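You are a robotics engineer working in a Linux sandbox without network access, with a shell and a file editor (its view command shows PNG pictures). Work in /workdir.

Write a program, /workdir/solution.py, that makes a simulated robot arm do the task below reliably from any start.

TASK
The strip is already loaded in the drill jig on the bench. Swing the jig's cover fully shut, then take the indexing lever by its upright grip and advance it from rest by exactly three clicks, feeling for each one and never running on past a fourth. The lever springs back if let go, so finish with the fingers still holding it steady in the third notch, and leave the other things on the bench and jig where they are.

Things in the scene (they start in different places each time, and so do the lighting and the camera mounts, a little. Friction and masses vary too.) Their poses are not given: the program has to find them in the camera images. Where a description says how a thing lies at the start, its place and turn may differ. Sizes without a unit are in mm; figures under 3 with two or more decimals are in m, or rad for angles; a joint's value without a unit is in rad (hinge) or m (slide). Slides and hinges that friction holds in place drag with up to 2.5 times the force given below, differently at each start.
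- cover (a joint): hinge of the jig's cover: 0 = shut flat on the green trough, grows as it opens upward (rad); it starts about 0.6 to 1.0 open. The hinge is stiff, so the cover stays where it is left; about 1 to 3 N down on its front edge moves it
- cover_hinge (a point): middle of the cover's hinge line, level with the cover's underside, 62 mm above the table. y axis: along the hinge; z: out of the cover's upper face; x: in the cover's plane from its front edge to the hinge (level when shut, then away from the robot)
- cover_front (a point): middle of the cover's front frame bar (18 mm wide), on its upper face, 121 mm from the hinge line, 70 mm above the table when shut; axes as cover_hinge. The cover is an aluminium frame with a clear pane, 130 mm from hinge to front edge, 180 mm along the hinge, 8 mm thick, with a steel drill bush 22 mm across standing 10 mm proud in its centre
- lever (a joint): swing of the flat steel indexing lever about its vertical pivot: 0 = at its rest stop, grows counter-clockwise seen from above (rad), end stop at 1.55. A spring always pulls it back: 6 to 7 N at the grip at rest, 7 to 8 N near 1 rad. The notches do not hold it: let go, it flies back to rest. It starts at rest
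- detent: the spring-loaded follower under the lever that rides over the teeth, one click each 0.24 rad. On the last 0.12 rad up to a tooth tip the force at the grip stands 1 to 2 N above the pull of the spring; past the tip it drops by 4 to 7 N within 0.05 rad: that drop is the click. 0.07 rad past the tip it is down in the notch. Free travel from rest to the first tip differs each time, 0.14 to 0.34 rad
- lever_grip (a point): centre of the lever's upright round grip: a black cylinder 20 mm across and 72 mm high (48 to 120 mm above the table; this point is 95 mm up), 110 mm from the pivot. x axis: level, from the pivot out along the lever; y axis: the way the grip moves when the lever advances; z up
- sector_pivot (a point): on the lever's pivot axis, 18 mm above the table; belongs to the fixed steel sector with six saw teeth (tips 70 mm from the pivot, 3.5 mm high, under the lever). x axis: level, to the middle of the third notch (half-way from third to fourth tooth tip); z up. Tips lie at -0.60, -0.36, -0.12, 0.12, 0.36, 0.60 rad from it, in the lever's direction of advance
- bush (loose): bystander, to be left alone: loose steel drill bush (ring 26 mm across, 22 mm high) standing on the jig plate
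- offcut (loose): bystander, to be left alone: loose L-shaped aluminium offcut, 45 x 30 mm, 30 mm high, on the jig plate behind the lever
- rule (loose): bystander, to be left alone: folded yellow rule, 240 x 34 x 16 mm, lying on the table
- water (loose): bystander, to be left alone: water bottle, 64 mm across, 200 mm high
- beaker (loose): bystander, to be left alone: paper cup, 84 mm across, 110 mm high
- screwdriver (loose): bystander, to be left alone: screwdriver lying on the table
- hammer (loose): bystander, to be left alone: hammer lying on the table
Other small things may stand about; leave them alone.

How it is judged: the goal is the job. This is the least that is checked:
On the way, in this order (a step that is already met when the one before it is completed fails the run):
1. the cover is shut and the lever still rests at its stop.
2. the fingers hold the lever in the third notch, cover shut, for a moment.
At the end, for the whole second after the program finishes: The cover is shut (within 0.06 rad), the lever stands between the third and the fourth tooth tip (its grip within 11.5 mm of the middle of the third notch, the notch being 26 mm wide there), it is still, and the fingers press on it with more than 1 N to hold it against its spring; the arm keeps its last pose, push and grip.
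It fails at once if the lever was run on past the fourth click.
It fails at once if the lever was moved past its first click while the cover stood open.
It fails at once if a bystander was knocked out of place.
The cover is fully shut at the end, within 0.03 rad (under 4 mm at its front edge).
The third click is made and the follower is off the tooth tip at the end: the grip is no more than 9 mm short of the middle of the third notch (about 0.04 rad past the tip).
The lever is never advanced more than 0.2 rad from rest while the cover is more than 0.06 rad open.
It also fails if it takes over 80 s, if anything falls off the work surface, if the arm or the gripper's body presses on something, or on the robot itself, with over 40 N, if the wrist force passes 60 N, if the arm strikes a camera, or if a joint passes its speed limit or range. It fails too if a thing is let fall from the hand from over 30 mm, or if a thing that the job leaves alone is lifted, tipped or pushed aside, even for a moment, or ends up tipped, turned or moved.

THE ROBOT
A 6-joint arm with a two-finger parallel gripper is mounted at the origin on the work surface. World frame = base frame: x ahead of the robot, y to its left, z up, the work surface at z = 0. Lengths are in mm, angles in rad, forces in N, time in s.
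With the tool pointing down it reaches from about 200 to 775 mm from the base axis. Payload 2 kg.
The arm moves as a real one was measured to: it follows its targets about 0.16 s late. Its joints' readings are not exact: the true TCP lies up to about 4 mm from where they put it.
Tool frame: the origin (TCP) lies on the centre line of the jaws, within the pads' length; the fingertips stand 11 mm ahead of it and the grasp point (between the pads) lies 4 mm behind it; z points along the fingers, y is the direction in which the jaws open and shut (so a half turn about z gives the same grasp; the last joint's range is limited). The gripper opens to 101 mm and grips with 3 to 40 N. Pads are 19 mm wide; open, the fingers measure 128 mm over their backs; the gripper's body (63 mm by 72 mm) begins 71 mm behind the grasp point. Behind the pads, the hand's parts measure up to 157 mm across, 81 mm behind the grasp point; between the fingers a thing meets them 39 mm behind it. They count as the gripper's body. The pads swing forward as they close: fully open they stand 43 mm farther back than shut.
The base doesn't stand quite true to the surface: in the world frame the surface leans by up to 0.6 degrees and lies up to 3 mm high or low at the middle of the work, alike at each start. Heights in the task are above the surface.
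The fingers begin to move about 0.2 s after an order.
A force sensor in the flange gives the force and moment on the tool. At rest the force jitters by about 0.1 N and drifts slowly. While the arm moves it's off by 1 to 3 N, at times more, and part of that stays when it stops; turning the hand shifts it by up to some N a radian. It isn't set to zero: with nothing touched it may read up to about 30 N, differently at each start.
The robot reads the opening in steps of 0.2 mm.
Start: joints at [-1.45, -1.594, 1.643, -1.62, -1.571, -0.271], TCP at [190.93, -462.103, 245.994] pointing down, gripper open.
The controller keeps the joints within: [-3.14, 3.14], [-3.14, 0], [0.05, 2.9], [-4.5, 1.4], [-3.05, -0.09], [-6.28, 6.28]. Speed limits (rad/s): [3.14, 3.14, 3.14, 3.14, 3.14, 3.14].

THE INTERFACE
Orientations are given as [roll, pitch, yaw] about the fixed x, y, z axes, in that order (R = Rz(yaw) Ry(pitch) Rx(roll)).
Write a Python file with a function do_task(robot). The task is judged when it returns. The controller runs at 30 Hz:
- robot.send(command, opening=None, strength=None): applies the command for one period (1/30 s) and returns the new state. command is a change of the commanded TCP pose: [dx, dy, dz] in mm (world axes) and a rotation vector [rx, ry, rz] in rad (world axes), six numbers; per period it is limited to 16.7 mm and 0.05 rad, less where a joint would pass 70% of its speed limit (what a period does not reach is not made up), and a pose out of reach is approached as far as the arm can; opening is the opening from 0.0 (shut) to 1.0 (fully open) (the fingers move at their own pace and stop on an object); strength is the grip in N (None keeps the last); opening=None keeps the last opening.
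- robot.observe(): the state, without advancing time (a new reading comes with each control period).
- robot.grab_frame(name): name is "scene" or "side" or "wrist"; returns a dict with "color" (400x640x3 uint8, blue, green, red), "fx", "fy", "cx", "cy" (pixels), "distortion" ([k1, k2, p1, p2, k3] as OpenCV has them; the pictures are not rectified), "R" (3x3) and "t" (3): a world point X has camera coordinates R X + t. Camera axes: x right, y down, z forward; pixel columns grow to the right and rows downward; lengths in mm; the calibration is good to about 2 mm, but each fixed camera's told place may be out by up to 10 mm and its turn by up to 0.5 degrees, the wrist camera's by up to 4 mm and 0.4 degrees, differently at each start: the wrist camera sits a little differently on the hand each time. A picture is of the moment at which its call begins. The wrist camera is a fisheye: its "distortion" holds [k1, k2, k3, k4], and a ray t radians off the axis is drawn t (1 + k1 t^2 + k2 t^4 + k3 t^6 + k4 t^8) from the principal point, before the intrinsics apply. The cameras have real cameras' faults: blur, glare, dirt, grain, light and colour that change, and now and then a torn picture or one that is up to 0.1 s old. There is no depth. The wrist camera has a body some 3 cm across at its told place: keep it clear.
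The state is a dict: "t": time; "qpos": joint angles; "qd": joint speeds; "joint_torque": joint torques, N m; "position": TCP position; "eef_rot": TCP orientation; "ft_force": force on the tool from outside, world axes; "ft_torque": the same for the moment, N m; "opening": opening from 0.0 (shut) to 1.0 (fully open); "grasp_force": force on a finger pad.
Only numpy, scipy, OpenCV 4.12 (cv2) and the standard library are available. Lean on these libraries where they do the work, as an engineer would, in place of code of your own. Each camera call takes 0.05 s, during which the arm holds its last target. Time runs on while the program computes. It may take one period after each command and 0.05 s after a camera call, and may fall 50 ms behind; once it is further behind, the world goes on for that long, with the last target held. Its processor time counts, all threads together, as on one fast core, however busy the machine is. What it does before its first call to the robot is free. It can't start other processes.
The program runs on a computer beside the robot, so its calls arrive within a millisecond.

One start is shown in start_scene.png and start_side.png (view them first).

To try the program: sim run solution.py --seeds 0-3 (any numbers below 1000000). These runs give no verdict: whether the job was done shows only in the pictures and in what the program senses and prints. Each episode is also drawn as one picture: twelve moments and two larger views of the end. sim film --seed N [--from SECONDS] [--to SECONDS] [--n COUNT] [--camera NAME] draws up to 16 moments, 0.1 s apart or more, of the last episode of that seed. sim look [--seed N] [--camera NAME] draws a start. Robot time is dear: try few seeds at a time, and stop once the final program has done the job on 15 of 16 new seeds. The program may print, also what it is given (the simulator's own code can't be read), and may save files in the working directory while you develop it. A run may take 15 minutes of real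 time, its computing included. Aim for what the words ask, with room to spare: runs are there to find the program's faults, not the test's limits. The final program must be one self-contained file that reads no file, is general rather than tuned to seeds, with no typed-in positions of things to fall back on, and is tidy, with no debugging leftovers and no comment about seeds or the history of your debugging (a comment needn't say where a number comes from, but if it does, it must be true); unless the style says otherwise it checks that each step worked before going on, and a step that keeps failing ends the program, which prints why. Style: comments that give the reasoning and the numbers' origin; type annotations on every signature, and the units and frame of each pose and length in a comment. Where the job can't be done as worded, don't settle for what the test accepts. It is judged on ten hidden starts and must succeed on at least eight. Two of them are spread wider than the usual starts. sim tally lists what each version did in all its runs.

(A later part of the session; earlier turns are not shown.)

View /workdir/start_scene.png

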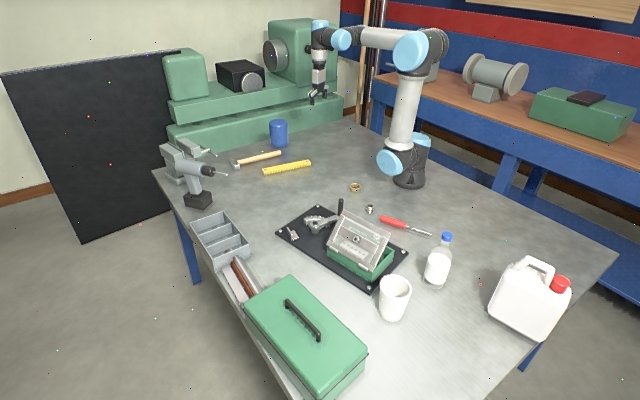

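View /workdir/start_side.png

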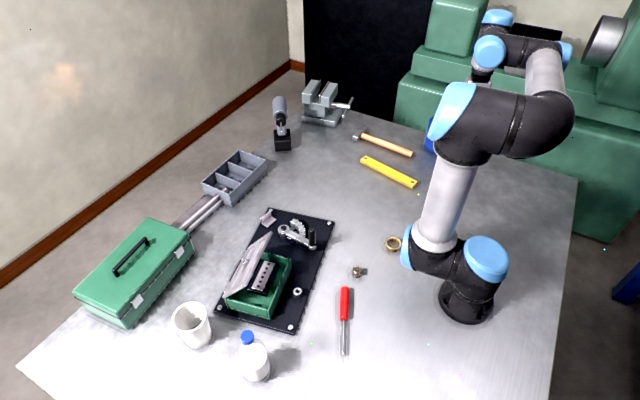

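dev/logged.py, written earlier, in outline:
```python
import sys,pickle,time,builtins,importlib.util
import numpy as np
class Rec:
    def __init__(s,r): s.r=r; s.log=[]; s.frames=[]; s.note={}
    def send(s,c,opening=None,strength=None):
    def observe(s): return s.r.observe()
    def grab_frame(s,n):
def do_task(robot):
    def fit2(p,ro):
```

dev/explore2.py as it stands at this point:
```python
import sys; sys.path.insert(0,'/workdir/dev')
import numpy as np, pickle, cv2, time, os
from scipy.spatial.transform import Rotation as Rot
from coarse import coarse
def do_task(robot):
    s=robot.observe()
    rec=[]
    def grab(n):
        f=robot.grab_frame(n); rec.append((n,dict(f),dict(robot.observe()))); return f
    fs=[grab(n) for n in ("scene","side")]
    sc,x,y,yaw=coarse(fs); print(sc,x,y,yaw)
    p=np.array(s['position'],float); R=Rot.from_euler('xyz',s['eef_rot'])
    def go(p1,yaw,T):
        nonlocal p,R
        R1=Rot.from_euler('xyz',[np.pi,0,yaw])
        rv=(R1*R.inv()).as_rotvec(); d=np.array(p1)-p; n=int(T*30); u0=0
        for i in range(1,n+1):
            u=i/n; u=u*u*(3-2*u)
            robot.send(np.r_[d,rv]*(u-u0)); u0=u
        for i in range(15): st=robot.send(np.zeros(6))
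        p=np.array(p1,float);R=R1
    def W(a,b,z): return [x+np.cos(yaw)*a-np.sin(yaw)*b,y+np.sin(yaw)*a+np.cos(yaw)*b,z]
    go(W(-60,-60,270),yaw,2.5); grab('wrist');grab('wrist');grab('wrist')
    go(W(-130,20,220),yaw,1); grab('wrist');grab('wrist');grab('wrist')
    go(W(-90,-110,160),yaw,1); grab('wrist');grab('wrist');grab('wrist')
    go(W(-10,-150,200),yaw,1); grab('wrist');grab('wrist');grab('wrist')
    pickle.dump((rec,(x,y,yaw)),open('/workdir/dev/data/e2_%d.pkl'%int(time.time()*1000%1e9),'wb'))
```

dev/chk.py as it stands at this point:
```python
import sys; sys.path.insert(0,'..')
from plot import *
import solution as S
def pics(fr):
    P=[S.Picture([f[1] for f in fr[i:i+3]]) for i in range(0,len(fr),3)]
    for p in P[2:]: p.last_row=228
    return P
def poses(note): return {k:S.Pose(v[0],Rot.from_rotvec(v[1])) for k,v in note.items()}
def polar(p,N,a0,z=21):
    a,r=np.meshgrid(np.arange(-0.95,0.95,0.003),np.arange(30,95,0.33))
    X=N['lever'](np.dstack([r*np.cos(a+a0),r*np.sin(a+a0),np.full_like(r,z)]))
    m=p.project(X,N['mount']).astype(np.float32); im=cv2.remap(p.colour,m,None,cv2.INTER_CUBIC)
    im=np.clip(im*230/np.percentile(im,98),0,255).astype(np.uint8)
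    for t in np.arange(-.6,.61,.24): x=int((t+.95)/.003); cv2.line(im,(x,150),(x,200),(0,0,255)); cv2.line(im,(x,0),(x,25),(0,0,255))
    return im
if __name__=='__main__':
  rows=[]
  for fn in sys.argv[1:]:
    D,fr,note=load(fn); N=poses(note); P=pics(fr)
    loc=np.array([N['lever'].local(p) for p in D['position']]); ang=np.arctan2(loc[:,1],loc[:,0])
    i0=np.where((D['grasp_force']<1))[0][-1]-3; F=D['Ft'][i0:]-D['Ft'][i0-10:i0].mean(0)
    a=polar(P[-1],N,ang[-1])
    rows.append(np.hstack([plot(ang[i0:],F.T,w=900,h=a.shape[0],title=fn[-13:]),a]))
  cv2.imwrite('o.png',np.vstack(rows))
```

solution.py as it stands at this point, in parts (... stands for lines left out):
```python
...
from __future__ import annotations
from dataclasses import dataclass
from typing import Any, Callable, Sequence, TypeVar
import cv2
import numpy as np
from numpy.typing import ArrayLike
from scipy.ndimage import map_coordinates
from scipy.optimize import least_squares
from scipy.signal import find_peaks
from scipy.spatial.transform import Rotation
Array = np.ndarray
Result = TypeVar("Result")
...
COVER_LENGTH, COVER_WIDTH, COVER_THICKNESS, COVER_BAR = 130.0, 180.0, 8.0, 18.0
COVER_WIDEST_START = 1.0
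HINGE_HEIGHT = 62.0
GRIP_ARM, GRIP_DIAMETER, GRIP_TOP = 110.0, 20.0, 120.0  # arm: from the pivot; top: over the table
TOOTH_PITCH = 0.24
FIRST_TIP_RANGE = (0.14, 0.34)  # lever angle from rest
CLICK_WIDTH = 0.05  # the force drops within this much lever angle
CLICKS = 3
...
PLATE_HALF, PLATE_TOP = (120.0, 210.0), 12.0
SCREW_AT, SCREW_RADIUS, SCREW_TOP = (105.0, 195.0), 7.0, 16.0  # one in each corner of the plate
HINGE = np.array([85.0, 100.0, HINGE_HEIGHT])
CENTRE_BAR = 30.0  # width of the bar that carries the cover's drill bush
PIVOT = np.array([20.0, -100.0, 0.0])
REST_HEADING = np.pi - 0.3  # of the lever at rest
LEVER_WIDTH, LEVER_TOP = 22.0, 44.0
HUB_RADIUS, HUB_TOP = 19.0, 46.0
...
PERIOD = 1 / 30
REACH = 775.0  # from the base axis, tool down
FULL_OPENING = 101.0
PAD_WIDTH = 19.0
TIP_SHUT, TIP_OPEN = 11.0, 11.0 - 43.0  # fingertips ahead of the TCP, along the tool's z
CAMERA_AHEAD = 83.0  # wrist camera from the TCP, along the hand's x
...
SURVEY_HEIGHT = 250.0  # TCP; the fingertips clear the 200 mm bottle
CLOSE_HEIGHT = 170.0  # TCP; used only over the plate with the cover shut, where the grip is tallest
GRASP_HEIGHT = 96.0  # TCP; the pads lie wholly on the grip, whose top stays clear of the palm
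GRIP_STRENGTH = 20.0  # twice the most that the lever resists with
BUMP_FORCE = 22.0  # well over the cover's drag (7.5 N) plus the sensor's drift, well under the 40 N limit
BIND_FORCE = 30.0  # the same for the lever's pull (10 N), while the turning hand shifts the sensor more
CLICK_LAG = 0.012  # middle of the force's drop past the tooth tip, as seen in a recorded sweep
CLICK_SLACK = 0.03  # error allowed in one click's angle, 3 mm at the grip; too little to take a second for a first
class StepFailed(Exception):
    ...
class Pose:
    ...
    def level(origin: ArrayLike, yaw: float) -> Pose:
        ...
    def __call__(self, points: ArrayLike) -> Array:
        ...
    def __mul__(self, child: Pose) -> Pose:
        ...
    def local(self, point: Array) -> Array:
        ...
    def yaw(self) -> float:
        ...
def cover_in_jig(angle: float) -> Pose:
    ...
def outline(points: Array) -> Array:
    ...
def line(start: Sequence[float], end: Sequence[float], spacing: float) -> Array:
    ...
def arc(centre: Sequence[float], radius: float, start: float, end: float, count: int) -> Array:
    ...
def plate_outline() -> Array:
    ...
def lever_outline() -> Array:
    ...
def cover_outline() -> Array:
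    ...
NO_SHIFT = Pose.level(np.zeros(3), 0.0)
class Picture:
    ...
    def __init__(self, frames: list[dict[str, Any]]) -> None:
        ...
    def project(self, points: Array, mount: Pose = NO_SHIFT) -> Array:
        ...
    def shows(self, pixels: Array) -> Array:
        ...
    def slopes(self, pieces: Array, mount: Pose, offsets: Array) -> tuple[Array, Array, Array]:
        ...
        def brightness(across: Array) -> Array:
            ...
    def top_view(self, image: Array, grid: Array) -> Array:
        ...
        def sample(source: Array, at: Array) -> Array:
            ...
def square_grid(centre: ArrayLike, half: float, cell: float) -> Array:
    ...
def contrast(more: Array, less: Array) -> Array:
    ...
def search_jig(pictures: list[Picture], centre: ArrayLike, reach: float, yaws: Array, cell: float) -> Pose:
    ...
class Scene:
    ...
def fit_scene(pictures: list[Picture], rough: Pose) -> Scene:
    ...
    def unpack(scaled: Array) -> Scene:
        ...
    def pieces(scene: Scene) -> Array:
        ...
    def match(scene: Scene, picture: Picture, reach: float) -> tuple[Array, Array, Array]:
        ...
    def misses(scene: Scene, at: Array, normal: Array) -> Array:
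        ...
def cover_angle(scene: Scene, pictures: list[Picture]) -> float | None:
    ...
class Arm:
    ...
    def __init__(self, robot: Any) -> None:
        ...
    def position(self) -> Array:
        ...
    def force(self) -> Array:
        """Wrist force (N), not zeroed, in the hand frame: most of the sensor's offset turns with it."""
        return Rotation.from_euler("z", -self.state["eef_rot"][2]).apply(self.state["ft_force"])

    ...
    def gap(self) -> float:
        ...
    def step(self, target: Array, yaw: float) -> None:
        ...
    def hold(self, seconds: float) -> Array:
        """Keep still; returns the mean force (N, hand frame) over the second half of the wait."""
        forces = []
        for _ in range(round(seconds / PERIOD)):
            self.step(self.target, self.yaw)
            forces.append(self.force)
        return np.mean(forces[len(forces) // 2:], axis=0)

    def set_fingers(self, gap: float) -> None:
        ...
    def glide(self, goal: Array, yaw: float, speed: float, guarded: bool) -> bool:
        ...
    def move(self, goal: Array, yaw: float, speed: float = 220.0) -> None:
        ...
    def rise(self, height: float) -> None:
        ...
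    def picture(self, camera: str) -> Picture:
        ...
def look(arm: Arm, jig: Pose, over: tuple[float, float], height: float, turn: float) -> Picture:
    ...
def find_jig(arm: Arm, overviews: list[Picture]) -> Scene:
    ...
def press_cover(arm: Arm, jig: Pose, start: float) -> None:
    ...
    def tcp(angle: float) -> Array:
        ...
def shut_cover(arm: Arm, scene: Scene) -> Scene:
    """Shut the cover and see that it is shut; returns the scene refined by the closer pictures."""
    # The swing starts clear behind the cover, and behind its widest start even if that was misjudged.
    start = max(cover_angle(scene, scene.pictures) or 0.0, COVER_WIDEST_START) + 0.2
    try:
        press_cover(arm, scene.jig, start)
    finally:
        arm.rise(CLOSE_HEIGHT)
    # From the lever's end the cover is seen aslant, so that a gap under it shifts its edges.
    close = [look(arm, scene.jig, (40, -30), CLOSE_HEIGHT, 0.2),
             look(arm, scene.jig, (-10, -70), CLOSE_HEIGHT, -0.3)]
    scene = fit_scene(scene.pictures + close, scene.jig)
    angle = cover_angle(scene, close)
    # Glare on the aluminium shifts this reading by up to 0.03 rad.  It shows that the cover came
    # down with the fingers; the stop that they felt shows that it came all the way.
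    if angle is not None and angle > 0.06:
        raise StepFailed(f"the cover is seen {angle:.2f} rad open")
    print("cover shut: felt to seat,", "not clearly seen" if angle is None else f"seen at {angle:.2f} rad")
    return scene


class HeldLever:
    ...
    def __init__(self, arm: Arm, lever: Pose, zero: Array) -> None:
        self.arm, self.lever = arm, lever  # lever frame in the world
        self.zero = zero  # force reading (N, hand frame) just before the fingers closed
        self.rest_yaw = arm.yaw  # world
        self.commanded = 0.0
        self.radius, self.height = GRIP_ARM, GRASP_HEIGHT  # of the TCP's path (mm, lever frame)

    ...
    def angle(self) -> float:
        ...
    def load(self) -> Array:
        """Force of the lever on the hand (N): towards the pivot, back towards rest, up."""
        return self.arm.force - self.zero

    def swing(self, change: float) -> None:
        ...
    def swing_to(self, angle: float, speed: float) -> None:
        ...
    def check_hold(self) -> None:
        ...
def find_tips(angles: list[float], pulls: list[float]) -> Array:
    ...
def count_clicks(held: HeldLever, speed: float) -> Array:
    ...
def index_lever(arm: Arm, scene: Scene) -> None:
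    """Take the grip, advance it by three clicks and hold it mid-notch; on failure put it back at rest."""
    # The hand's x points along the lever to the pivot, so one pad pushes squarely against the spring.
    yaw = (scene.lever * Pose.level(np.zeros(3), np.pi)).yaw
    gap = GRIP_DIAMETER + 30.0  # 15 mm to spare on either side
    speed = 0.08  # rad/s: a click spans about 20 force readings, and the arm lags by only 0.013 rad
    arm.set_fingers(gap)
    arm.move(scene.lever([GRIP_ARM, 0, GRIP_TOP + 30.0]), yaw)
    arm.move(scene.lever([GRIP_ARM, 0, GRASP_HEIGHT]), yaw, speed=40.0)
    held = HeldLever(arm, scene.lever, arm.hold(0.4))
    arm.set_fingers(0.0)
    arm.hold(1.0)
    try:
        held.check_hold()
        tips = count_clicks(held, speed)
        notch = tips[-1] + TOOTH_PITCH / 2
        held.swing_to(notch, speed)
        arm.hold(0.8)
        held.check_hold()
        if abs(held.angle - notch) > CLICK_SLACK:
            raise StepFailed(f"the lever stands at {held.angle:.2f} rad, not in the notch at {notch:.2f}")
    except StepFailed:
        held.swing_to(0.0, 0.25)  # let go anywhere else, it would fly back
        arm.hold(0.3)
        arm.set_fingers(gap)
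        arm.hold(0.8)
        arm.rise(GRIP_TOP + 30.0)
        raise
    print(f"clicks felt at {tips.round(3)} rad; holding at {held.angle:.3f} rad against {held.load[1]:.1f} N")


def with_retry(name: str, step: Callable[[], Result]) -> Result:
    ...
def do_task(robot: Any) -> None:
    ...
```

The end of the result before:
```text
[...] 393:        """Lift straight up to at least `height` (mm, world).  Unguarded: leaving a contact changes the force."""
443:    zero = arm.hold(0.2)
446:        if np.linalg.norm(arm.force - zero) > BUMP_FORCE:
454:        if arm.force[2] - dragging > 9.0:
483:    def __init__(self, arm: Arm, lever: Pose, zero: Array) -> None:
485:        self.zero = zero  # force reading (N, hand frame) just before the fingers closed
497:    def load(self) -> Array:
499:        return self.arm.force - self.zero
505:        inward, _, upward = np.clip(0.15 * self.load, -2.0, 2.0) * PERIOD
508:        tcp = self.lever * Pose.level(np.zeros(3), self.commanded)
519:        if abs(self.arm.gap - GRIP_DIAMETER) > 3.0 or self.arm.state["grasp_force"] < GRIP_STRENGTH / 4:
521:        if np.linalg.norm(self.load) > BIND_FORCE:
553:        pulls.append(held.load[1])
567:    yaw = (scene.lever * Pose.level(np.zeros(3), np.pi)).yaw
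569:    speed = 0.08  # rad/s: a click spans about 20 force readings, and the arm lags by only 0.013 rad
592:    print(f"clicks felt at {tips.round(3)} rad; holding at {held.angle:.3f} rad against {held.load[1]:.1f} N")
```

```bash
cd /workdir; python3 - <<'E'
s=open('solution.py').read()
def rep(a,b):
    global s
    assert s.count(a)==1,a
    s=s.replace(a,b)
rep('''        """Wrist force (N), not zeroed, in the hand frame: most of the sensor's offset turns with it."""
        return Rotation.from_euler("z", -self.state["eef_rot"][2]).apply(self.state["ft_force"])
''','''        """Wrist force (N, world).  It has an offset in world axes, so only differences mean anything."""
        return np.array(self.state["ft_force"], float)
''')
rep("mean force (N, hand frame)","mean force (N, world)")
rep("force reading (N, hand frame)","force reading (N, world)")
rep('''(N): towards the pivot, back towards rest, up."""
        return self.arm.force - self.zero
''','''(N, hand frame): towards the pivot, back towards rest, up."""
        return Rotation.from_euler("z", -self.arm.yaw).apply(self.arm.force - self.zero)
''')
rep('''holding at {held.angle:.3f} rad against {held.load[1]:.1f} N")''','''holding the lever at {held.angle:.3f} rad")''')
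rep('''    angle = cover_angle(scene, close)
''','''    angle = cover_angle(scene, close)
''')
open('solution.py','w').write(s)
E
sed -i "s/F=D\['Ft'\]\[i0:\]-D\['Ft'\]\[i0-10:i0\].mean(0)/F=Rot.from_euler('z',-D['eef_rot'][i0:,2]).apply(D['ft_force'][i0:]-D['ft_force'][i0-10:i0].mean(0))/" dev/chk.py
cat > dev/faults.py <<'E'
import sys; sys.path.insert(0,'/workdir/dev')
import logged; S=logged.solution
def do_task(robot):
    n={'c':0,'l':0}; ca,ft,cc=S.cover_angle,S.find_tips,S.count_clicks
    def ca2(sc,p):
        if len(p)==2:
            n['c']+=1
            if n['c']==1: return 0.2
        return ca(sc,p)
    def cc2(h,s): n['l']+=1; return cc(h,s)
    S.cover_angle=ca2; S.count_clicks=cc2
    S.find_tips=lambda a,p: ft(a,p)[:2] if n['l']==1 else ft(a,p)
    logged.do_task(robot)
E
mv dev/data/r2_* dev/old/; sim run dev/faults.py --seeds 101; sed -n 325,615p solution.py
```

```text
seed 101: ran (73.27 s, 0.93 s of it while the program computed)
  peaks (forces smoothed over 0.04 s; joint_speed as a share of its limit): {'wrist_N': 11.19, 'joint_speed': 0.46}
  printed:
    jig [614.587 -96.823   1.425] 0.053 mount [ 0.381  1.768 -0.128]
    start 1.2 seat z err 0.7
    jig [614.839 -96.927   1.823] 0.051 mount [0.631 1.624 0.268]
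    shutting the cover: the cover is seen 0.20 rad open; trying again
    start 1.2 seat z err 0.8
    jig [614.862 -96.938   1.817] 0.05 mount [0.687 1.679 0.278]
    cover shut: felt to seat, seen at 0.02 rad
    indexing the lever: click 3 was not felt by 0.82 rad; trying again
    clicks felt at [0.212 0.446 0.688] rad; holding the lever at 0.801 rad
    /workdir/dev/data/r2_922028470.pkl
seed 101 drawn, picture: /workdir/pics/film_17_101.png
1 run

class Arm:
    """The robot, commanded by TCP position (mm, world) and hand yaw (rad, world)."""

    def __init__(self, robot: Any) -> None:
        self.robot = robot
        self.state: dict[str, Any] = robot.observe()
        self.target, self.yaw = self.position, float(self.state["eef_rot"][2])

    @property
    def position(self) -> Array:
        """Measured TCP position (mm, world)."""
        return np.array(self.state["position"], float)

    @property
    def force(self) -> Array:
        """Wrist force (N, world).  It has an offset in world axes, so only differences mean anything."""
        return np.array(self.state["ft_force"], float)

    @property
    def gap(self) -> float:
        """Distance between the pads (mm)."""
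        return self.state["opening"] * FULL_OPENING

    def step(self, target: Array, yaw: float) -> None:
        """Command a nearby pose for one period."""
        self.state = self.robot.send(np.r_[target - self.target, 0, 0, yaw - self.yaw])
        self.target, self.yaw = target, yaw

    def hold(self, seconds: float) -> Array:
        """Keep still; returns the mean force (N, world) over the second half of the wait."""
        forces = []
        for _ in range(round(seconds / PERIOD)):
            self.step(self.target, self.yaw)
            forces.append(self.force)
        return np.mean(forces[len(forces) // 2:], axis=0)

    def set_fingers(self, gap: float) -> None:
        """Order a gap (mm) between the pads; they get there in their own time."""
        self.state = self.robot.send(np.zeros(6), opening=gap / FULL_OPENING, strength=GRIP_STRENGTH)

    def glide(self, goal: Array, yaw: float, speed: float, guarded: bool) -> bool:
        """A straight, eased move at a mean `speed` (mm/s); False if it is guarded and bumps into something."""
        start, start_yaw, zero = self.target, self.yaw, self.force
        # Easing peaks at 1.5 times the mean, so 0.7 rad/s stays under the 0.05 rad a period allowed.
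        seconds = max(np.linalg.norm(goal - start) / speed, abs(yaw - start_yaw) / 0.7, 0.4)
        for u in np.linspace(0, 1, round(seconds / PERIOD) + 1)[1:]:
            share = u * u * (3 - 2 * u)
            self.step(start + share * (goal - start), start_yaw + share * (yaw - start_yaw))
            if guarded and np.linalg.norm(self.force - zero) > BUMP_FORCE:
                return False
        return True

    def move(self, goal: Array, yaw: float, speed: float = 220.0) -> None:
        """Go to a pose through free space, let the arm's 0.16 s lag die away, and check that it is there."""
        for _ in range(2):
            start, start_yaw = self.target, self.yaw
            if not self.glide(goal, yaw, speed, guarded=True):
                self.glide(start, start_yaw, speed, guarded=False)
                raise StepFailed("the hand bumped into something")
            self.hold(0.5)
            if np.linalg.norm(self.position - goal) < 1.5:
                return
            # The controller drops what it cannot reach in a period, so count on from the true pose.
            self.target, self.yaw = self.position, float(self.state["eef_rot"][2])
        raise StepFailed(f"the arm cannot reach {goal.round()} mm")

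    def rise(self, height: float) -> None:
        """Lift straight up to at least `height` (mm, world).  Unguarded: leaving a contact changes the force."""
        self.glide(np.r_[self.target[:2], max(height, self.target[2])], self.yaw, 100.0, guarded=False)

    def picture(self, camera: str) -> Picture:
        picture = Picture([self.robot.grab_frame(camera) for _ in range(3)])
        if camera == "wrist":  # the open hand fills the picture from its fingertips down
            tool = Pose(self.position, Rotation.from_euler("xyz", self.state["eef_rot"]))
            picture.last_row = picture.project(tool([[PAD_WIDTH / 2, 0, TIP_OPEN]]))[0, 1] - 6
        return picture


def look(arm: Arm, jig: Pose, over: tuple[float, float], height: float, turn: float) -> Picture:
    """A wrist picture with the camera `over` a spot (mm, jig frame), the TCP at `height` (mm) and the
    hand at `turn` (rad) to the jig.  From over the plate its sides are hidden and its rim is one clean edge."""
    arm.set_fingers(FULL_OPENING)
    yaw = jig.yaw + turn
    arm.move(Pose.level(jig([*over, height]), yaw)([-CAMERA_AHEAD, 0, 0]), yaw)
    arm.hold(0.1)  # a picture may be this old
    return arm.picture("wrist")


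# ============================================ the steps ===========================================

def find_jig(arm: Arm, overviews: list[Picture]) -> Scene:
    """Find the jig in `overviews`, then closely from above.  Adds a wrist view to them for a further try."""
    # Searched: the bench ahead of the robot (world, mm), at any yaw that leaves the hinge on the far side.
    rough = search_jig(overviews, (520.0, 0.0), 350.0, np.arange(-1.2, 1.21, 0.05), 6.0)
    right = look(arm, rough, (10, -50), SURVEY_HEIGHT, -0.7)
    middle = look(arm, rough, (20, -10), SURVEY_HEIGHT, 0.0)
    overviews.append(middle)
    rough = search_jig([middle], rough.origin[:2], 60.0, rough.yaw + np.arange(-0.24, 0.241, 0.015), 2.0)
    left = look(arm, rough, (10, -50), SURVEY_HEIGHT, 0.7)
    return fit_scene([right, middle, left], rough)


def press_cover(arm: Arm, jig: Pose, start: float) -> None:
    """Swing the shut fingertips about the hinge from a cover angle of `start` (rad) until the cover seats."""
    def tcp(angle: float) -> Array:
        """World TCP (mm) that puts the tips' near edge on the middle of the front bar's upper face."""
        bar = cover_in_jig(angle)([COVER_BAR / 2 - COVER_LENGTH, 0, COVER_THICKNESS])
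        return jig(bar + (PAD_WIDTH / 2, 0, TIP_SHUT))

    # The table, the camera and the joint readings leave the height uncertain by several mm, so the
    # last 0.09 rad (11 mm) either side of shut is felt for slowly.
    near = 0.09
    arm.set_fingers(0.0)
    above = tcp(start) + (0, 0, 25.0)  # the tips pass over even an upright cover; higher would cost reach
    arm.rise(above[2])
    arm.move(above, jig.yaw)
    arm.move(tcp(start), jig.yaw, speed=80.0)
    zero = arm.hold(0.2)
    for angle in np.arange(start, near, -0.35 * PERIOD):
        arm.step(tcp(angle), jig.yaw)
        if np.linalg.norm(arm.force - zero) > BUMP_FORCE:
            raise StepFailed(f"the cover is blocked about {angle:.2f} rad open")

    # The hinge's drag is at most 7.5 N, so 9 N more than now can only come from the trough's rim.
    # At 0.025 rad/s (3 mm/s) the arm's lag adds only half a millimetre of push.
    dragging = arm.hold(0.3)[2]
    for angle in np.arange(near, -near, -0.025 * PERIOD):
        arm.step(tcp(angle), jig.yaw)
        if arm.force[2] - dragging > 9.0:
            return
    raise StepFailed("the cover was not felt to seat")


def shut_cover(arm: Arm, scene: Scene) -> Scene:
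    """Shut the cover and see that it is shut; returns the scene refined by the closer pictures."""
    # The swing starts clear behind the cover, and behind its widest start even if that was misjudged.
    start = max(cover_angle(scene, scene.pictures) or 0.0, COVER_WIDEST_START) + 0.2
    try:
        press_cover(arm, scene.jig, start)
    finally:
        arm.rise(CLOSE_HEIGHT)
    # From the lever's end the cover is seen aslant, so that a gap under it shifts its edges.
    close = [look(arm, scene.jig, (40, -30), CLOSE_HEIGHT, 0.2),
             look(arm, scene.jig, (-10, -70), CLOSE_HEIGHT, -0.3)]
    scene = fit_scene(scene.pictures + close, scene.jig)
    angle = cover_angle(scene, close)
    # Glare on the aluminium shifts this reading by up to 0.03 rad.  It shows that the cover came
    # down with the fingers; the stop that they felt shows that it came all the way.
    if angle is not None and angle > 0.06:
        raise StepFailed(f"the cover is seen {angle:.2f} rad open")
    print("cover shut: felt to seat,", "not clearly seen" if angle is None else f"seen at {angle:.2f} rad")
    return scene


class HeldLever:
    """The lever while the fingers hold its grip.  Angles are in rad from rest."""

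    def __init__(self, arm: Arm, lever: Pose, zero: Array) -> None:
        self.arm, self.lever = arm, lever  # lever frame in the world
        self.zero = zero  # force reading (N, world) just before the fingers closed
        self.rest_yaw = arm.yaw  # world
        self.commanded = 0.0
        self.radius, self.height = GRIP_ARM, GRASP_HEIGHT  # of the TCP's path (mm, lever frame)

    @property
    def angle(self) -> float:
        """Measured, so free of the arm's lag."""
        x, y, _ = self.lever.local(self.arm.position)
        return float(np.arctan2(y, x))

    @property
    def load(self) -> Array:
        """Force of the lever on the hand (N, hand frame): towards the pivot, back towards rest, up."""
        return Rotation.from_euler("z", -self.arm.yaw).apply(self.arm.force - self.zero)

    def swing(self, change: float) -> None:
        """Turn by `change` for one period.  The hand turns too, so the grip need not roll in the pads."""
        # The path gives way along the lever and upwards, which takes up any error in the pivot's place.
        # Hand on jig is some 20 N/mm stiff; at 0.15 mm/s a newton that settles in twice the arm's lag.
        inward, _, upward = np.clip(0.15 * self.load, -2.0, 2.0) * PERIOD
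        self.radius, self.height = self.radius - inward, self.height + upward
        self.commanded += change
        tcp = self.lever * Pose.level(np.zeros(3), self.commanded)
        self.arm.step(tcp([self.radius, 0, self.height]), self.rest_yaw + self.commanded)

    def swing_to(self, angle: float, speed: float) -> None:
        """Turn to `angle` at `speed` (rad/s)."""
        travel = angle - self.commanded
        count = int(abs(travel) / (speed * PERIOD)) + 1
        for _ in range(count):
            self.swing(travel / count)

    def check_hold(self) -> None:
        if abs(self.arm.gap - GRIP_DIAMETER) > 3.0 or self.arm.state["grasp_force"] < GRIP_STRENGTH / 4:
            raise StepFailed(f"the grip is not between the pads, which stand {self.arm.gap:.1f} mm apart")
        if np.linalg.norm(self.load) > BIND_FORCE:
            raise StepFailed(f"the lever binds at {self.angle:.2f} rad")


def find_tips(angles: list[float], pulls: list[float]) -> Array:
    """Lever angles (rad) of the tooth tips passed so far, from the lever's pull (N) at `angles`."""
    spacing = 0.002
    width = round(CLICK_WIDTH / spacing)
    grid = np.arange(0.0, max(angles), spacing)
    if len(grid) <= 2 * width:
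        return np.empty(0)
    # Mean pull just before an angle less that just after it: blind to the sensor's offset and drift.
    # Averaged so, the weakest click (4 N) still gives about 3 N.
    pull = np.interp(grid, np.maximum.accumulate(angles), pulls)
    drop = np.convolve(pull, np.repeat([-1.0, 1.0], width) / width, mode="valid")
    peaks, _ = find_peaks(drop, height=2.0, prominence=0.5, distance=TOOTH_PITCH / 2 / spacing)
    return grid[peaks + width] - CLICK_LAG


def count_clicks(held: HeldLever, speed: float) -> Array:
    """Advance at `speed` (rad/s) until the last click is felt; returns the tips' angles (rad).

    Each click must come where a tooth is due.  A missed or false one therefore stops the lever
    before the tip after it, so that it is never carried over the fourth."""
    # A click is recognised 0.09 rad of commanded travel past its tip; this leaves it 0.06 to spare
    # and is still 0.09 short of the next tip.
    patience = 0.15
    angles, pulls, tips = [], [], np.empty(0)
    while len(tips) < CLICKS:
        held.swing(speed * PERIOD)
        held.check_hold()
        angles.append(held.angle)
        pulls.append(held.load[1])
        tips = find_tips(angles, pulls)
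        first_misplaced = len(tips) > 0 and abs(tips[0] - np.clip(tips[0], *FIRST_TIP_RANGE)) > CLICK_SLACK
        if first_misplaced or np.any(abs(np.diff(tips) - TOOTH_PITCH) > 2 * CLICK_SLACK):
            raise StepFailed(f"clicks at {tips.round(2)} rad do not fit the teeth")
        due = tips[-1] + TOOTH_PITCH if len(tips) else FIRST_TIP_RANGE[1]
        if held.commanded > due + patience:
            raise StepFailed(f"click {len(tips) + 1} was not felt by {held.angle:.2f} rad")
    return tips


def index_lever(arm: Arm, scene: Scene) -> None:
    """Take the grip, advance it by three clicks and hold it mid-notch; on failure put it back at rest."""
    # The hand's x points along the lever to the pivot, so one pad pushes squarely against the spring.
    yaw = (scene.lever * Pose.level(np.zeros(3), np.pi)).yaw
    gap = GRIP_DIAMETER + 30.0  # 15 mm to spare on either side
    speed = 0.08  # rad/s: a click spans about 20 force readings, and the arm lags by only 0.013 rad
    arm.set_fingers(gap)
    arm.move(scene.lever([GRIP_ARM, 0, GRIP_TOP + 30.0]), yaw)
    arm.move(scene.lever([GRIP_ARM, 0, GRASP_HEIGHT]), yaw, speed=40.0)
    held = HeldLever(arm, scene.lever, arm.hold(0.4))
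    arm.set_fingers(0.0)
    arm.hold(1.0)
    try:
        held.check_hold()
        tips = count_clicks(held, speed)
        notch = tips[-1] + TOOTH_PITCH / 2
        held.swing_to(notch, speed)
        arm.hold(0.8)
        held.check_hold()
        if abs(held.angle - notch) > CLICK_SLACK:
            raise StepFailed(f"the lever stands at {held.angle:.2f} rad, not in the notch at {notch:.2f}")
    except StepFailed:
        held.swing_to(0.0, 0.25)  # let go anywhere else, it would fly back
        arm.hold(0.3)
        arm.set_fingers(gap)
        arm.hold(0.8)
        arm.rise(GRIP_TOP + 30.0)
        raise
    print(f"clicks felt at {tips.round(3)} rad; holding the lever at {held.angle:.3f} rad")


def with_retry(name: str, step: Callable[[], Result]) -> Result:
    """Run a step, and once more if it fails; the 80 s allow for no more than that."""
    try:
        return step()
    except StepFailed as why:
        print(f"{name}: {why}; trying again")
    try:
        return step()
    except StepFailed as why:
        raise StepFailed(f"{name} failed twice: {why}") from why


def do_task(robot: Any) -> None:
    cv2.setNumThreads(1)  # processor time counts over all threads, so more of them gain nothing
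    arm = Arm(robot)
    overviews = [arm.picture("scene"), arm.picture("side")]
    try:
        found = with_retry("finding the jig", lambda: find_jig(arm, overviews))
        shut = with_retry("shutting the cover", lambda: shut_cover(arm, found))
        with_retry("indexing the lever", lambda: index_lever(arm, shut))
    except StepFailed as why:
```

```bash
cd /workdir; sim run solution.py --seeds 2000-2007
```

```text
seed 2000: ran (38.76 s, 0.54 s of it while the program computed)
  peaks (forces smoothed over 0.04 s; joint_speed as a share of its limit): {'wrist_N': 13.05, 'joint_speed': 0.47}
  printed:
    cover shut: felt to seat, seen at 0.01 rad
    clicks felt at [0.22  0.456 0.69 ] rad; holding the lever at 0.803 rad
seed 2001: ran (39.39 s, 0.47 s of it while the program computed)
  peaks (forces smoothed over 0.04 s; joint_speed as a share of its limit): {'wrist_N': 11.28, 'joint_speed': 0.47}
  printed:
    cover shut: felt to seat, seen at 0.01 rad
    clicks felt at [0.292 0.534 0.776] rad; holding the lever at 0.890 rad
seed 2002: ran (37.99 s, 0.51 s of it while the program computed)
  peaks (forces smoothed over 0.04 s; joint_speed as a share of its limit): {'wrist_N': 12.66, 'joint_speed': 0.45}
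  printed:
    cover shut: felt to seat, seen at 0.02 rad
    clicks felt at [0.172 0.414 0.646] rad; holding the lever at 0.760 rad
seed 2003: ran (37.51 s, 0.69 s of it while the program computed)
  peaks (forces smoothed over 0.04 s; joint_speed as a share of its limit): {'wrist_N': 14.97, 'joint_speed': 0.49}
  printed:
    cover shut: felt to seat, seen at 0.01 rad
    clicks felt at [0.188 0.418 0.668] rad; holding the lever at 0.782 rad
seed 2004: ran (38.35 s, 0.5 s of it while the program computed)
  peaks (forces smoothed over 0.04 s; joint_speed as a share of its limit): {'wrist_N': 12.46, 'joint_speed': 0.47}
  printed:
    cover shut: felt to seat, seen at 0.01 rad
    clicks felt at [0.244 0.486 0.726] rad; holding the lever at 0.839 rad
seed 2005: ran (39.09 s, 0.51 s of it while the program computed)
  peaks (forces smoothed over 0.04 s; joint_speed as a share of its limit): {'wrist_N': 13.35, 'joint_speed': 0.48}
  printed:
    cover shut: felt to seat, seen at 0.01 rad
    clicks felt at [0.278 0.52  0.754] rad; holding the lever at 0.868 rad
seed 2006: ran (39.12 s, 0.57 s of it while the program computed)
  peaks (forces smoothed over 0.04 s; joint_speed as a share of its limit): {'wrist_N': 13.36, 'joint_speed': 0.46}
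  printed:
    cover shut: felt to seat, seen at 0.02 rad
    clicks felt at [0.228 0.466 0.702] rad; holding the lever at 0.816 rad
seed 2007: ran (37.04 s, 0.53 s of it while the program computed)
  peaks (forces smoothed over 0.04 s; joint_speed as a share of its limit): {'wrist_N': 14.26, 'joint_speed': 0.47}
  printed:
    cover shut: felt to seat, seen at 0.03 rad
    clicks felt at [0.156 0.4   0.644] rad; holding the lever at 0.758 rad
seed 2000 drawn, picture: /workdir/pics/film_25_2000.png
seed 2001 drawn, picture: /workdir/pics/film_25_2001.png
seed 2002 drawn, picture: /workdir/pics/film_25_2002.png
seed 2003 drawn, picture: /workdir/pics/film_25_2003.png
seed 2004 drawn, picture: /workdir/pics/film_25_2004.png
seed 2005 drawn, picture: /workdir/pics/film_25_2005.png
seed 2006 drawn, picture: /workdir/pics/film_25_2006.png
seed 2007 drawn, picture: /workdir/pics/film_25_2007.png
8 run
```

```bash
cd /workdir; sim run solution.py --seeds 2008-2015; cat > dev/sheet.py <<'E'
import cv2,glob,numpy as np
a=[];b=[]
for s in range(2000,2016):
    im=cv2.imread(glob.glob(f'/workdir/pics/film_*_{s}.png')[0])
    c=cv2.resize(im[785:945,230:390],None,fx=2.4,fy=2.4,interpolation=cv2.INTER_CUBIC); c=np.clip(c*(220/np.percentile(c,98)),0,255).astype(np.uint8)
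    cv2.putText(c,str(s),(5,20),0,.6,(0,255,255),2); a.append(c)
    f,l=im[70:215,70:290],im[520:665,970:1190]; d=cv2.resize(im[820:1060,740:1060],(193,145),interpolation=cv2.INTER_AREA)
    b.append(cv2.resize(np.hstack([f,l,d]),None,fx=1.25,fy=1.25,interpolation=cv2.INTER_CUBIC))
cv2.imwrite('/workdir/dev/o.png',np.vstack([np.hstack(a[i:i+4]) for i in range(0,16,4)]))
cv2.imwrite('/workdir/dev/f0.png',np.vstack([np.hstack(b[i:i+2]) for i in range(0,16,2)]))
E
python3 dev/sheet.py; sim tally
```

View /workdir/dev/o.png

View /workdir/dev/f0.png

```text
seed 2008: ran (40.03 s, 0.62 s of it while the program computed)
  peaks (forces smoothed over 0.04 s; joint_speed as a share of its limit): {'wrist_N': 16.19, 'joint_speed': 0.46}
  printed:
    cover shut: felt to seat, seen at 0.01 rad
    clicks felt at [0.33  0.564 0.808] rad; holding the lever at 0.922 rad
seed 2009: ran (38.03 s, 0.52 s of it while the program computed)
  peaks (forces smoothed over 0.04 s; joint_speed as a share of its limit): {'wrist_N': 13.74, 'joint_speed': 0.46}
  printed:
    cover shut: felt to seat, seen at 0.02 rad
    clicks felt at [0.198 0.436 0.676] rad; holding the lever at 0.789 rad
seed 2010: ran (40.26 s, 0.64 s of it while the program computed)
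  peaks (forces smoothed over 0.04 s; joint_speed as a share of its limit): {'wrist_N': 15.81, 'joint_speed': 0.46}
  printed:
    cover shut: felt to seat, seen at 0.01 rad
    clicks felt at [0.314 0.554 0.792] rad; holding the lever at 0.905 rad
seed 2011: ran (39.28 s, 0.66 s of it while the program computed)
  peaks (forces smoothed over 0.04 s; joint_speed as a share of its limit): {'wrist_N': 13.64, 'joint_speed': 0.47}
  printed:
    cover shut: felt to seat, seen at 0.01 rad
    clicks felt at [0.322 0.554 0.802] rad; holding the lever at 0.915 rad
seed 2012: ran (38.98 s, 0.6 s of it while the program computed)
  peaks (forces smoothed over 0.04 s; joint_speed as a share of its limit): {'wrist_N': 15.12, 'joint_speed': 0.5}
  printed:
    cover shut: felt to seat, seen at 0.02 rad
    clicks felt at [0.226 0.466 0.71 ] rad; holding the lever at 0.824 rad
seed 2013: ran (39.13 s, 0.54 s of it while the program computed)
  peaks (forces smoothed over 0.04 s; joint_speed as a share of its limit): {'wrist_N': 13.11, 'joint_speed': 0.5}
  printed:
    cover shut: felt to seat, seen at 0.01 rad
    clicks felt at [0.336 0.572 0.814] rad; holding the lever at 0.927 rad
seed 2014: ran (39.37 s, 0.48 s of it while the program computed)
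  peaks (forces smoothed over 0.04 s; joint_speed as a share of its limit): {'wrist_N': 14.06, 'joint_speed': 0.45}
  printed:
    cover shut: felt to seat, seen at 0.02 rad
    clicks felt at [0.3   0.534 0.778] rad; holding the lever at 0.891 rad
seed 2015: ran (39.46 s, 0.38 s of it while the program computed)
  peaks (forces smoothed over 0.04 s; joint_speed as a share of its limit): {'wrist_N': 15.08, 'joint_speed': 0.51}
  printed:
    cover shut: felt to seat, seen at 0.01 rad
    clicks felt at [0.308 0.548 0.79 ] rad; holding the lever at 0.904 rad
seed 2008 drawn, picture: /workdir/pics/film_33_2008.png
seed 2009 drawn, picture: /workdir/pics/film_33_2009.png
seed 2010 drawn, picture: /workdir/pics/film_33_2010.png
seed 2011 drawn, picture: /workdir/pics/film_33_2011.png
seed 2012 drawn, picture: /workdir/pics/film_33_2012.png
seed 2013 drawn, picture: /workdir/pics/film_33_2013.png
seed 2014 drawn, picture: /workdir/pics/film_33_2014.png
seed 2015 drawn, picture: /workdir/pics/film_33_2015.png
8 run
version 1, dev/explore.py: 1 runs, on seeds 0; peak wrist force 1 N, highest fall 0 mm, largest shift of a thing to be left alone 0 mm
version 2, dev/explore2.py: 4 runs, on seeds 1-4; peak wrist force 1 N, highest fall 0 mm, largest shift of a thing to be left alone 0 mm
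version 3, dev/logged.py: 1 runs, on seeds 5; peak wrist force 28 N, highest fall 0 mm, largest shift of a thing to be left alone 0 mm
version 4, dev/logged.py: 10 runs, on seeds 6-9,100-105; peak wrist force 16 N, highest fall 0 mm, largest shift of a thing to be left alone 0 mm
version 5, dev/faults.py: 1 runs, on seeds 101; peak wrist force 11 N, highest fall 0 mm, largest shift of a thing to be left alone 0 mm
version 6, solution.py as it stands: 16 runs, on seeds 2000-2015; peak wrist force 16 N, highest fall 0 mm, largest shift of a thing to be left alone 0 mm
```

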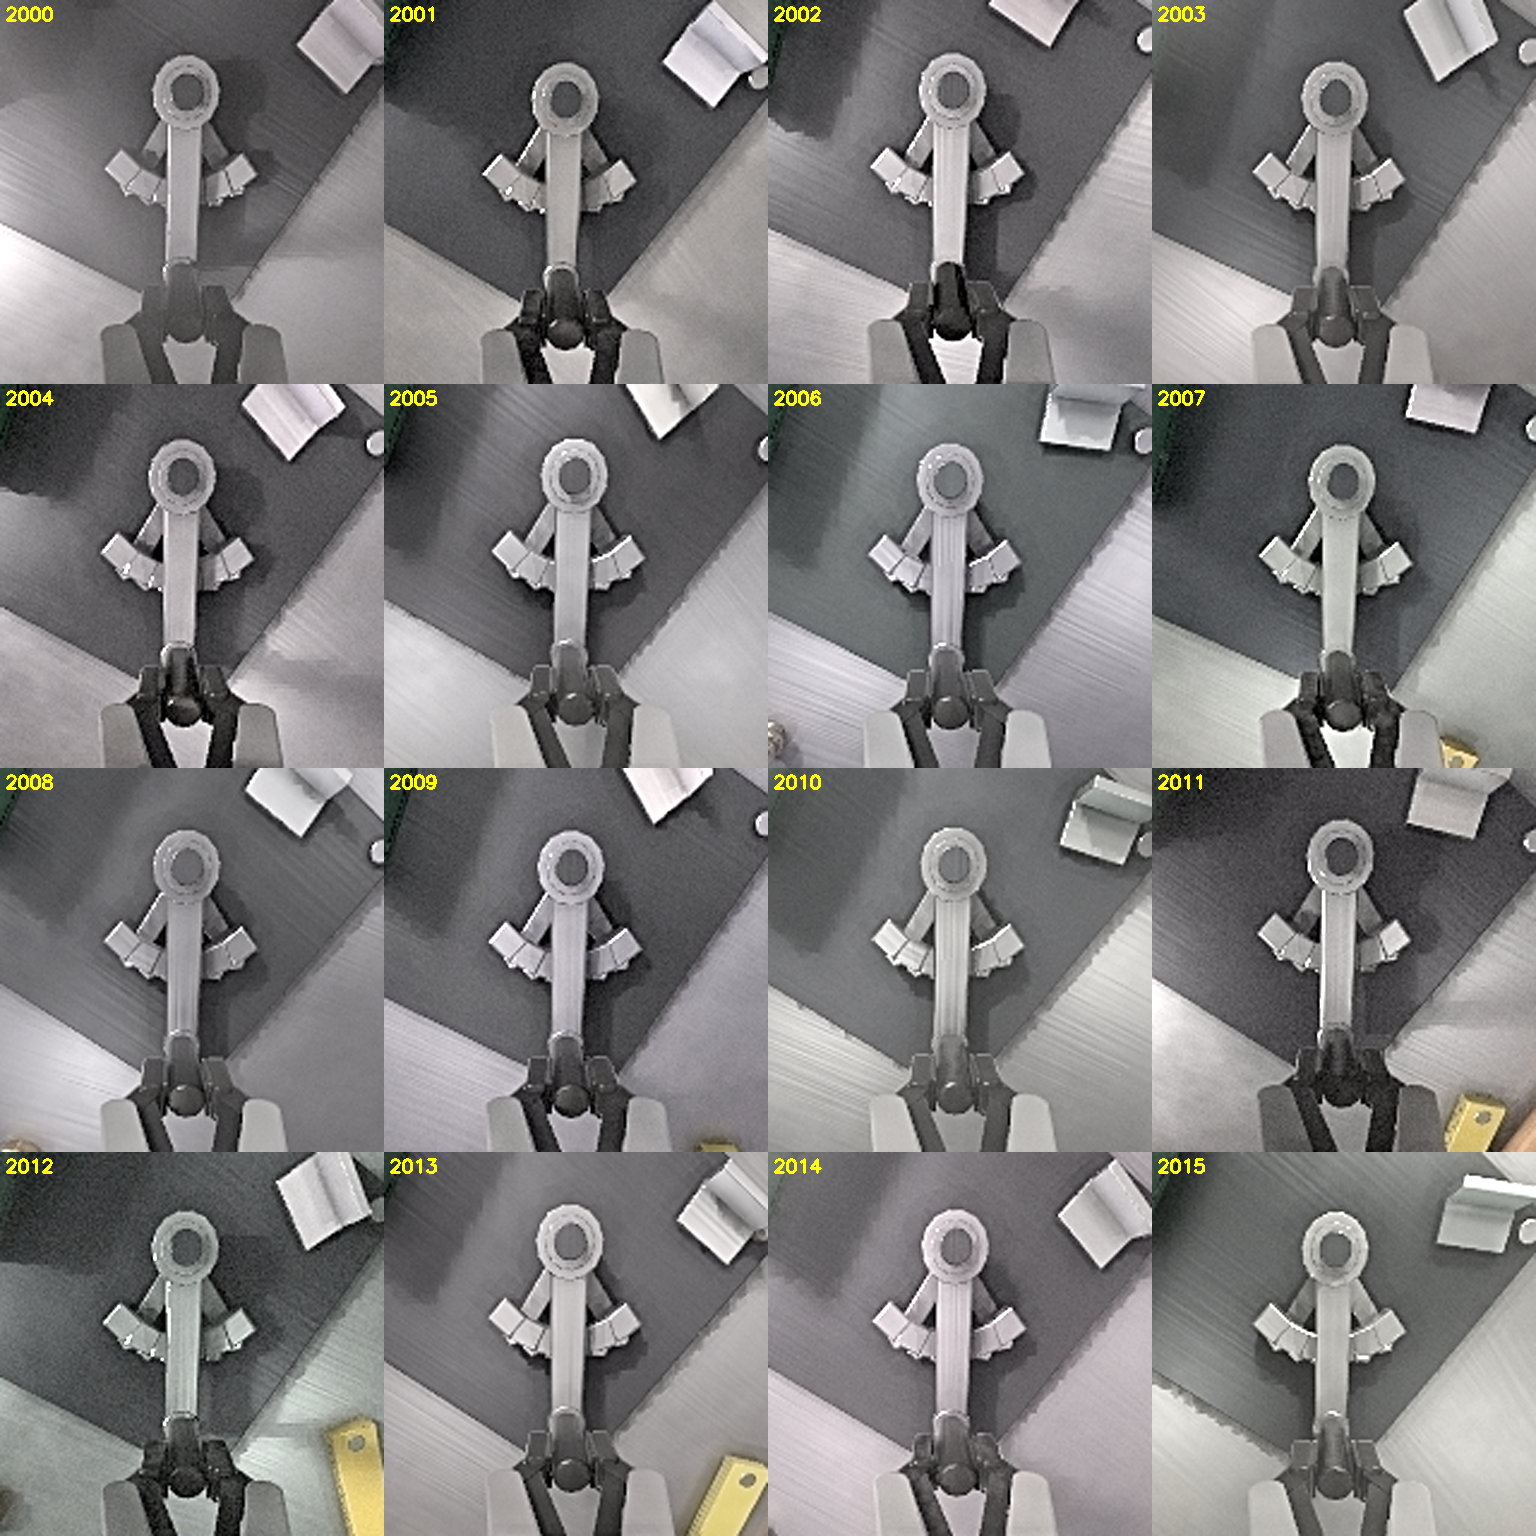

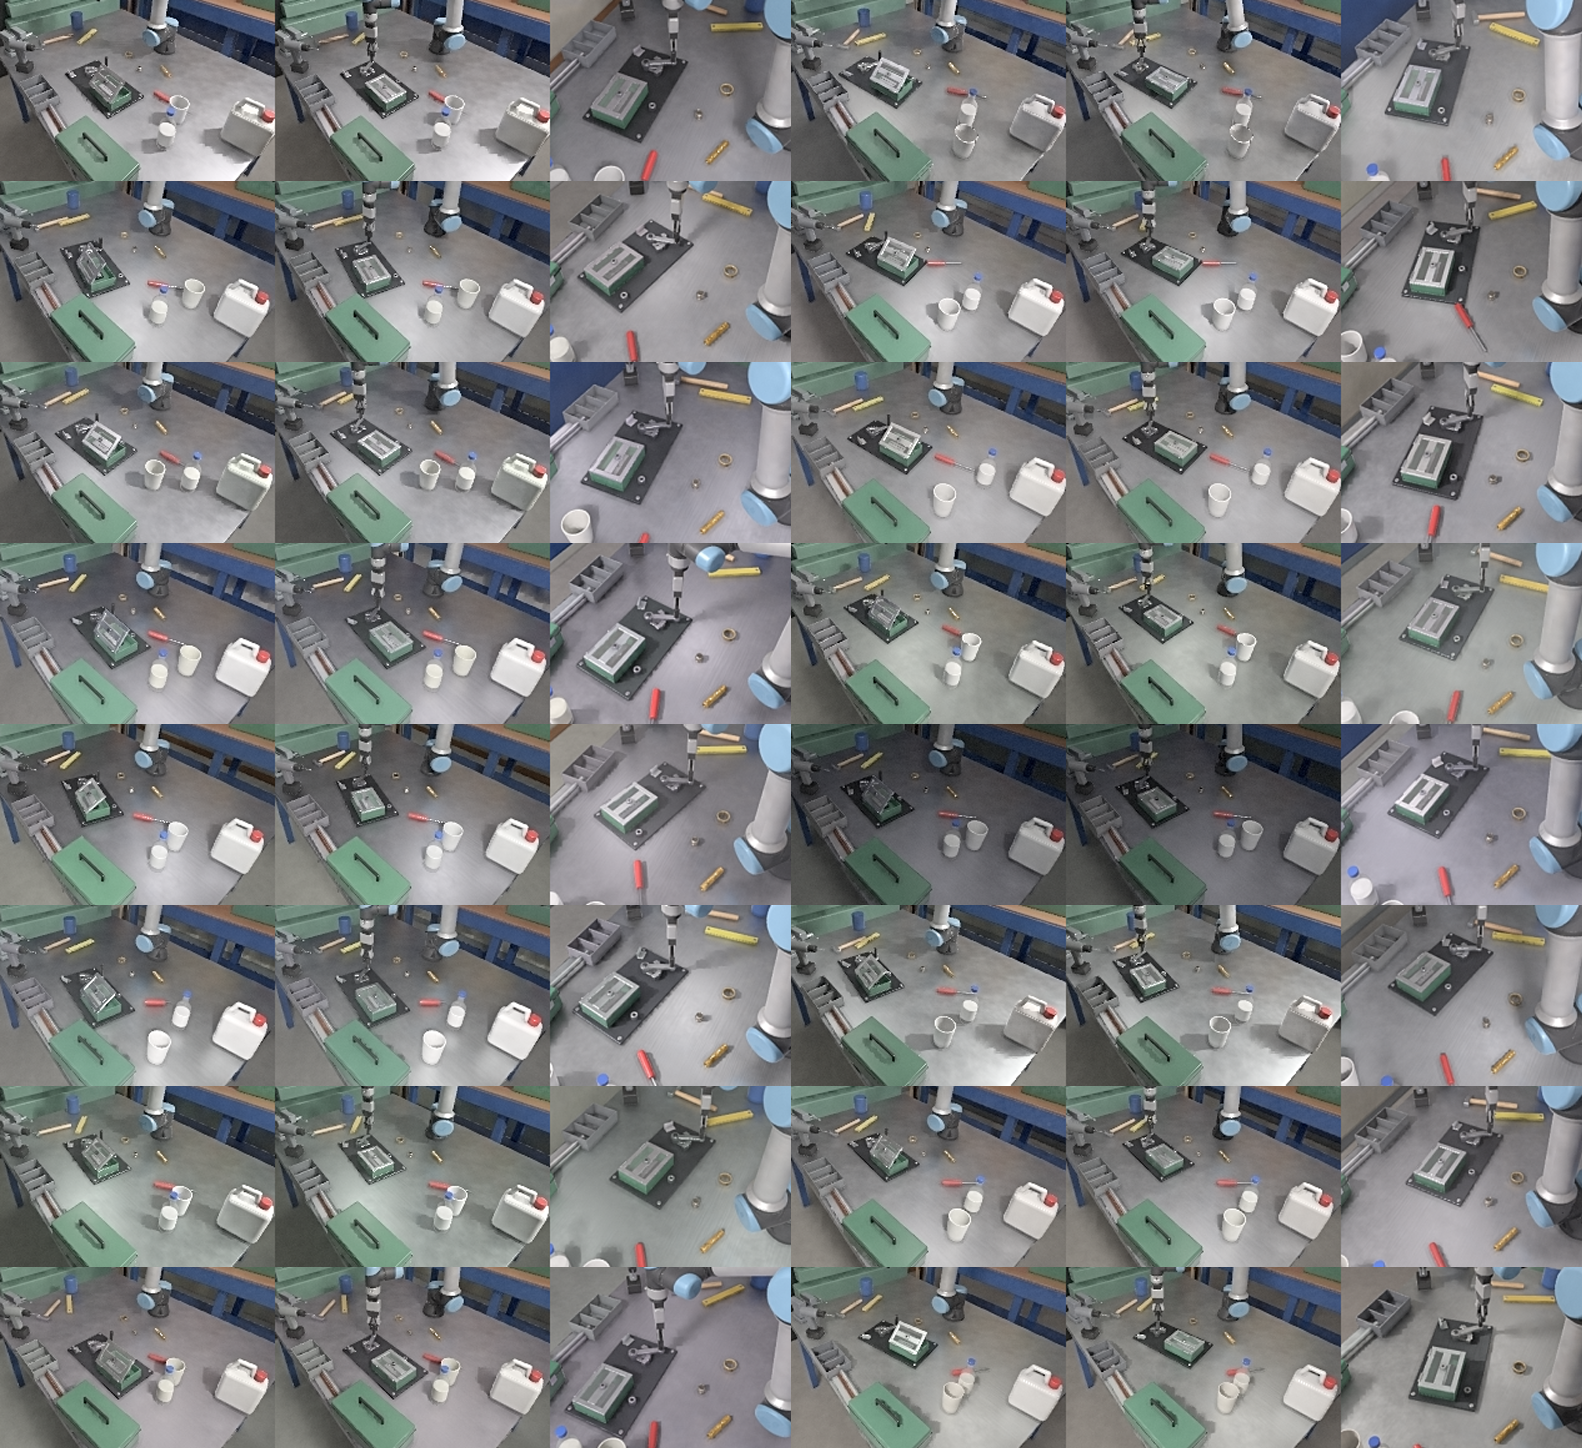

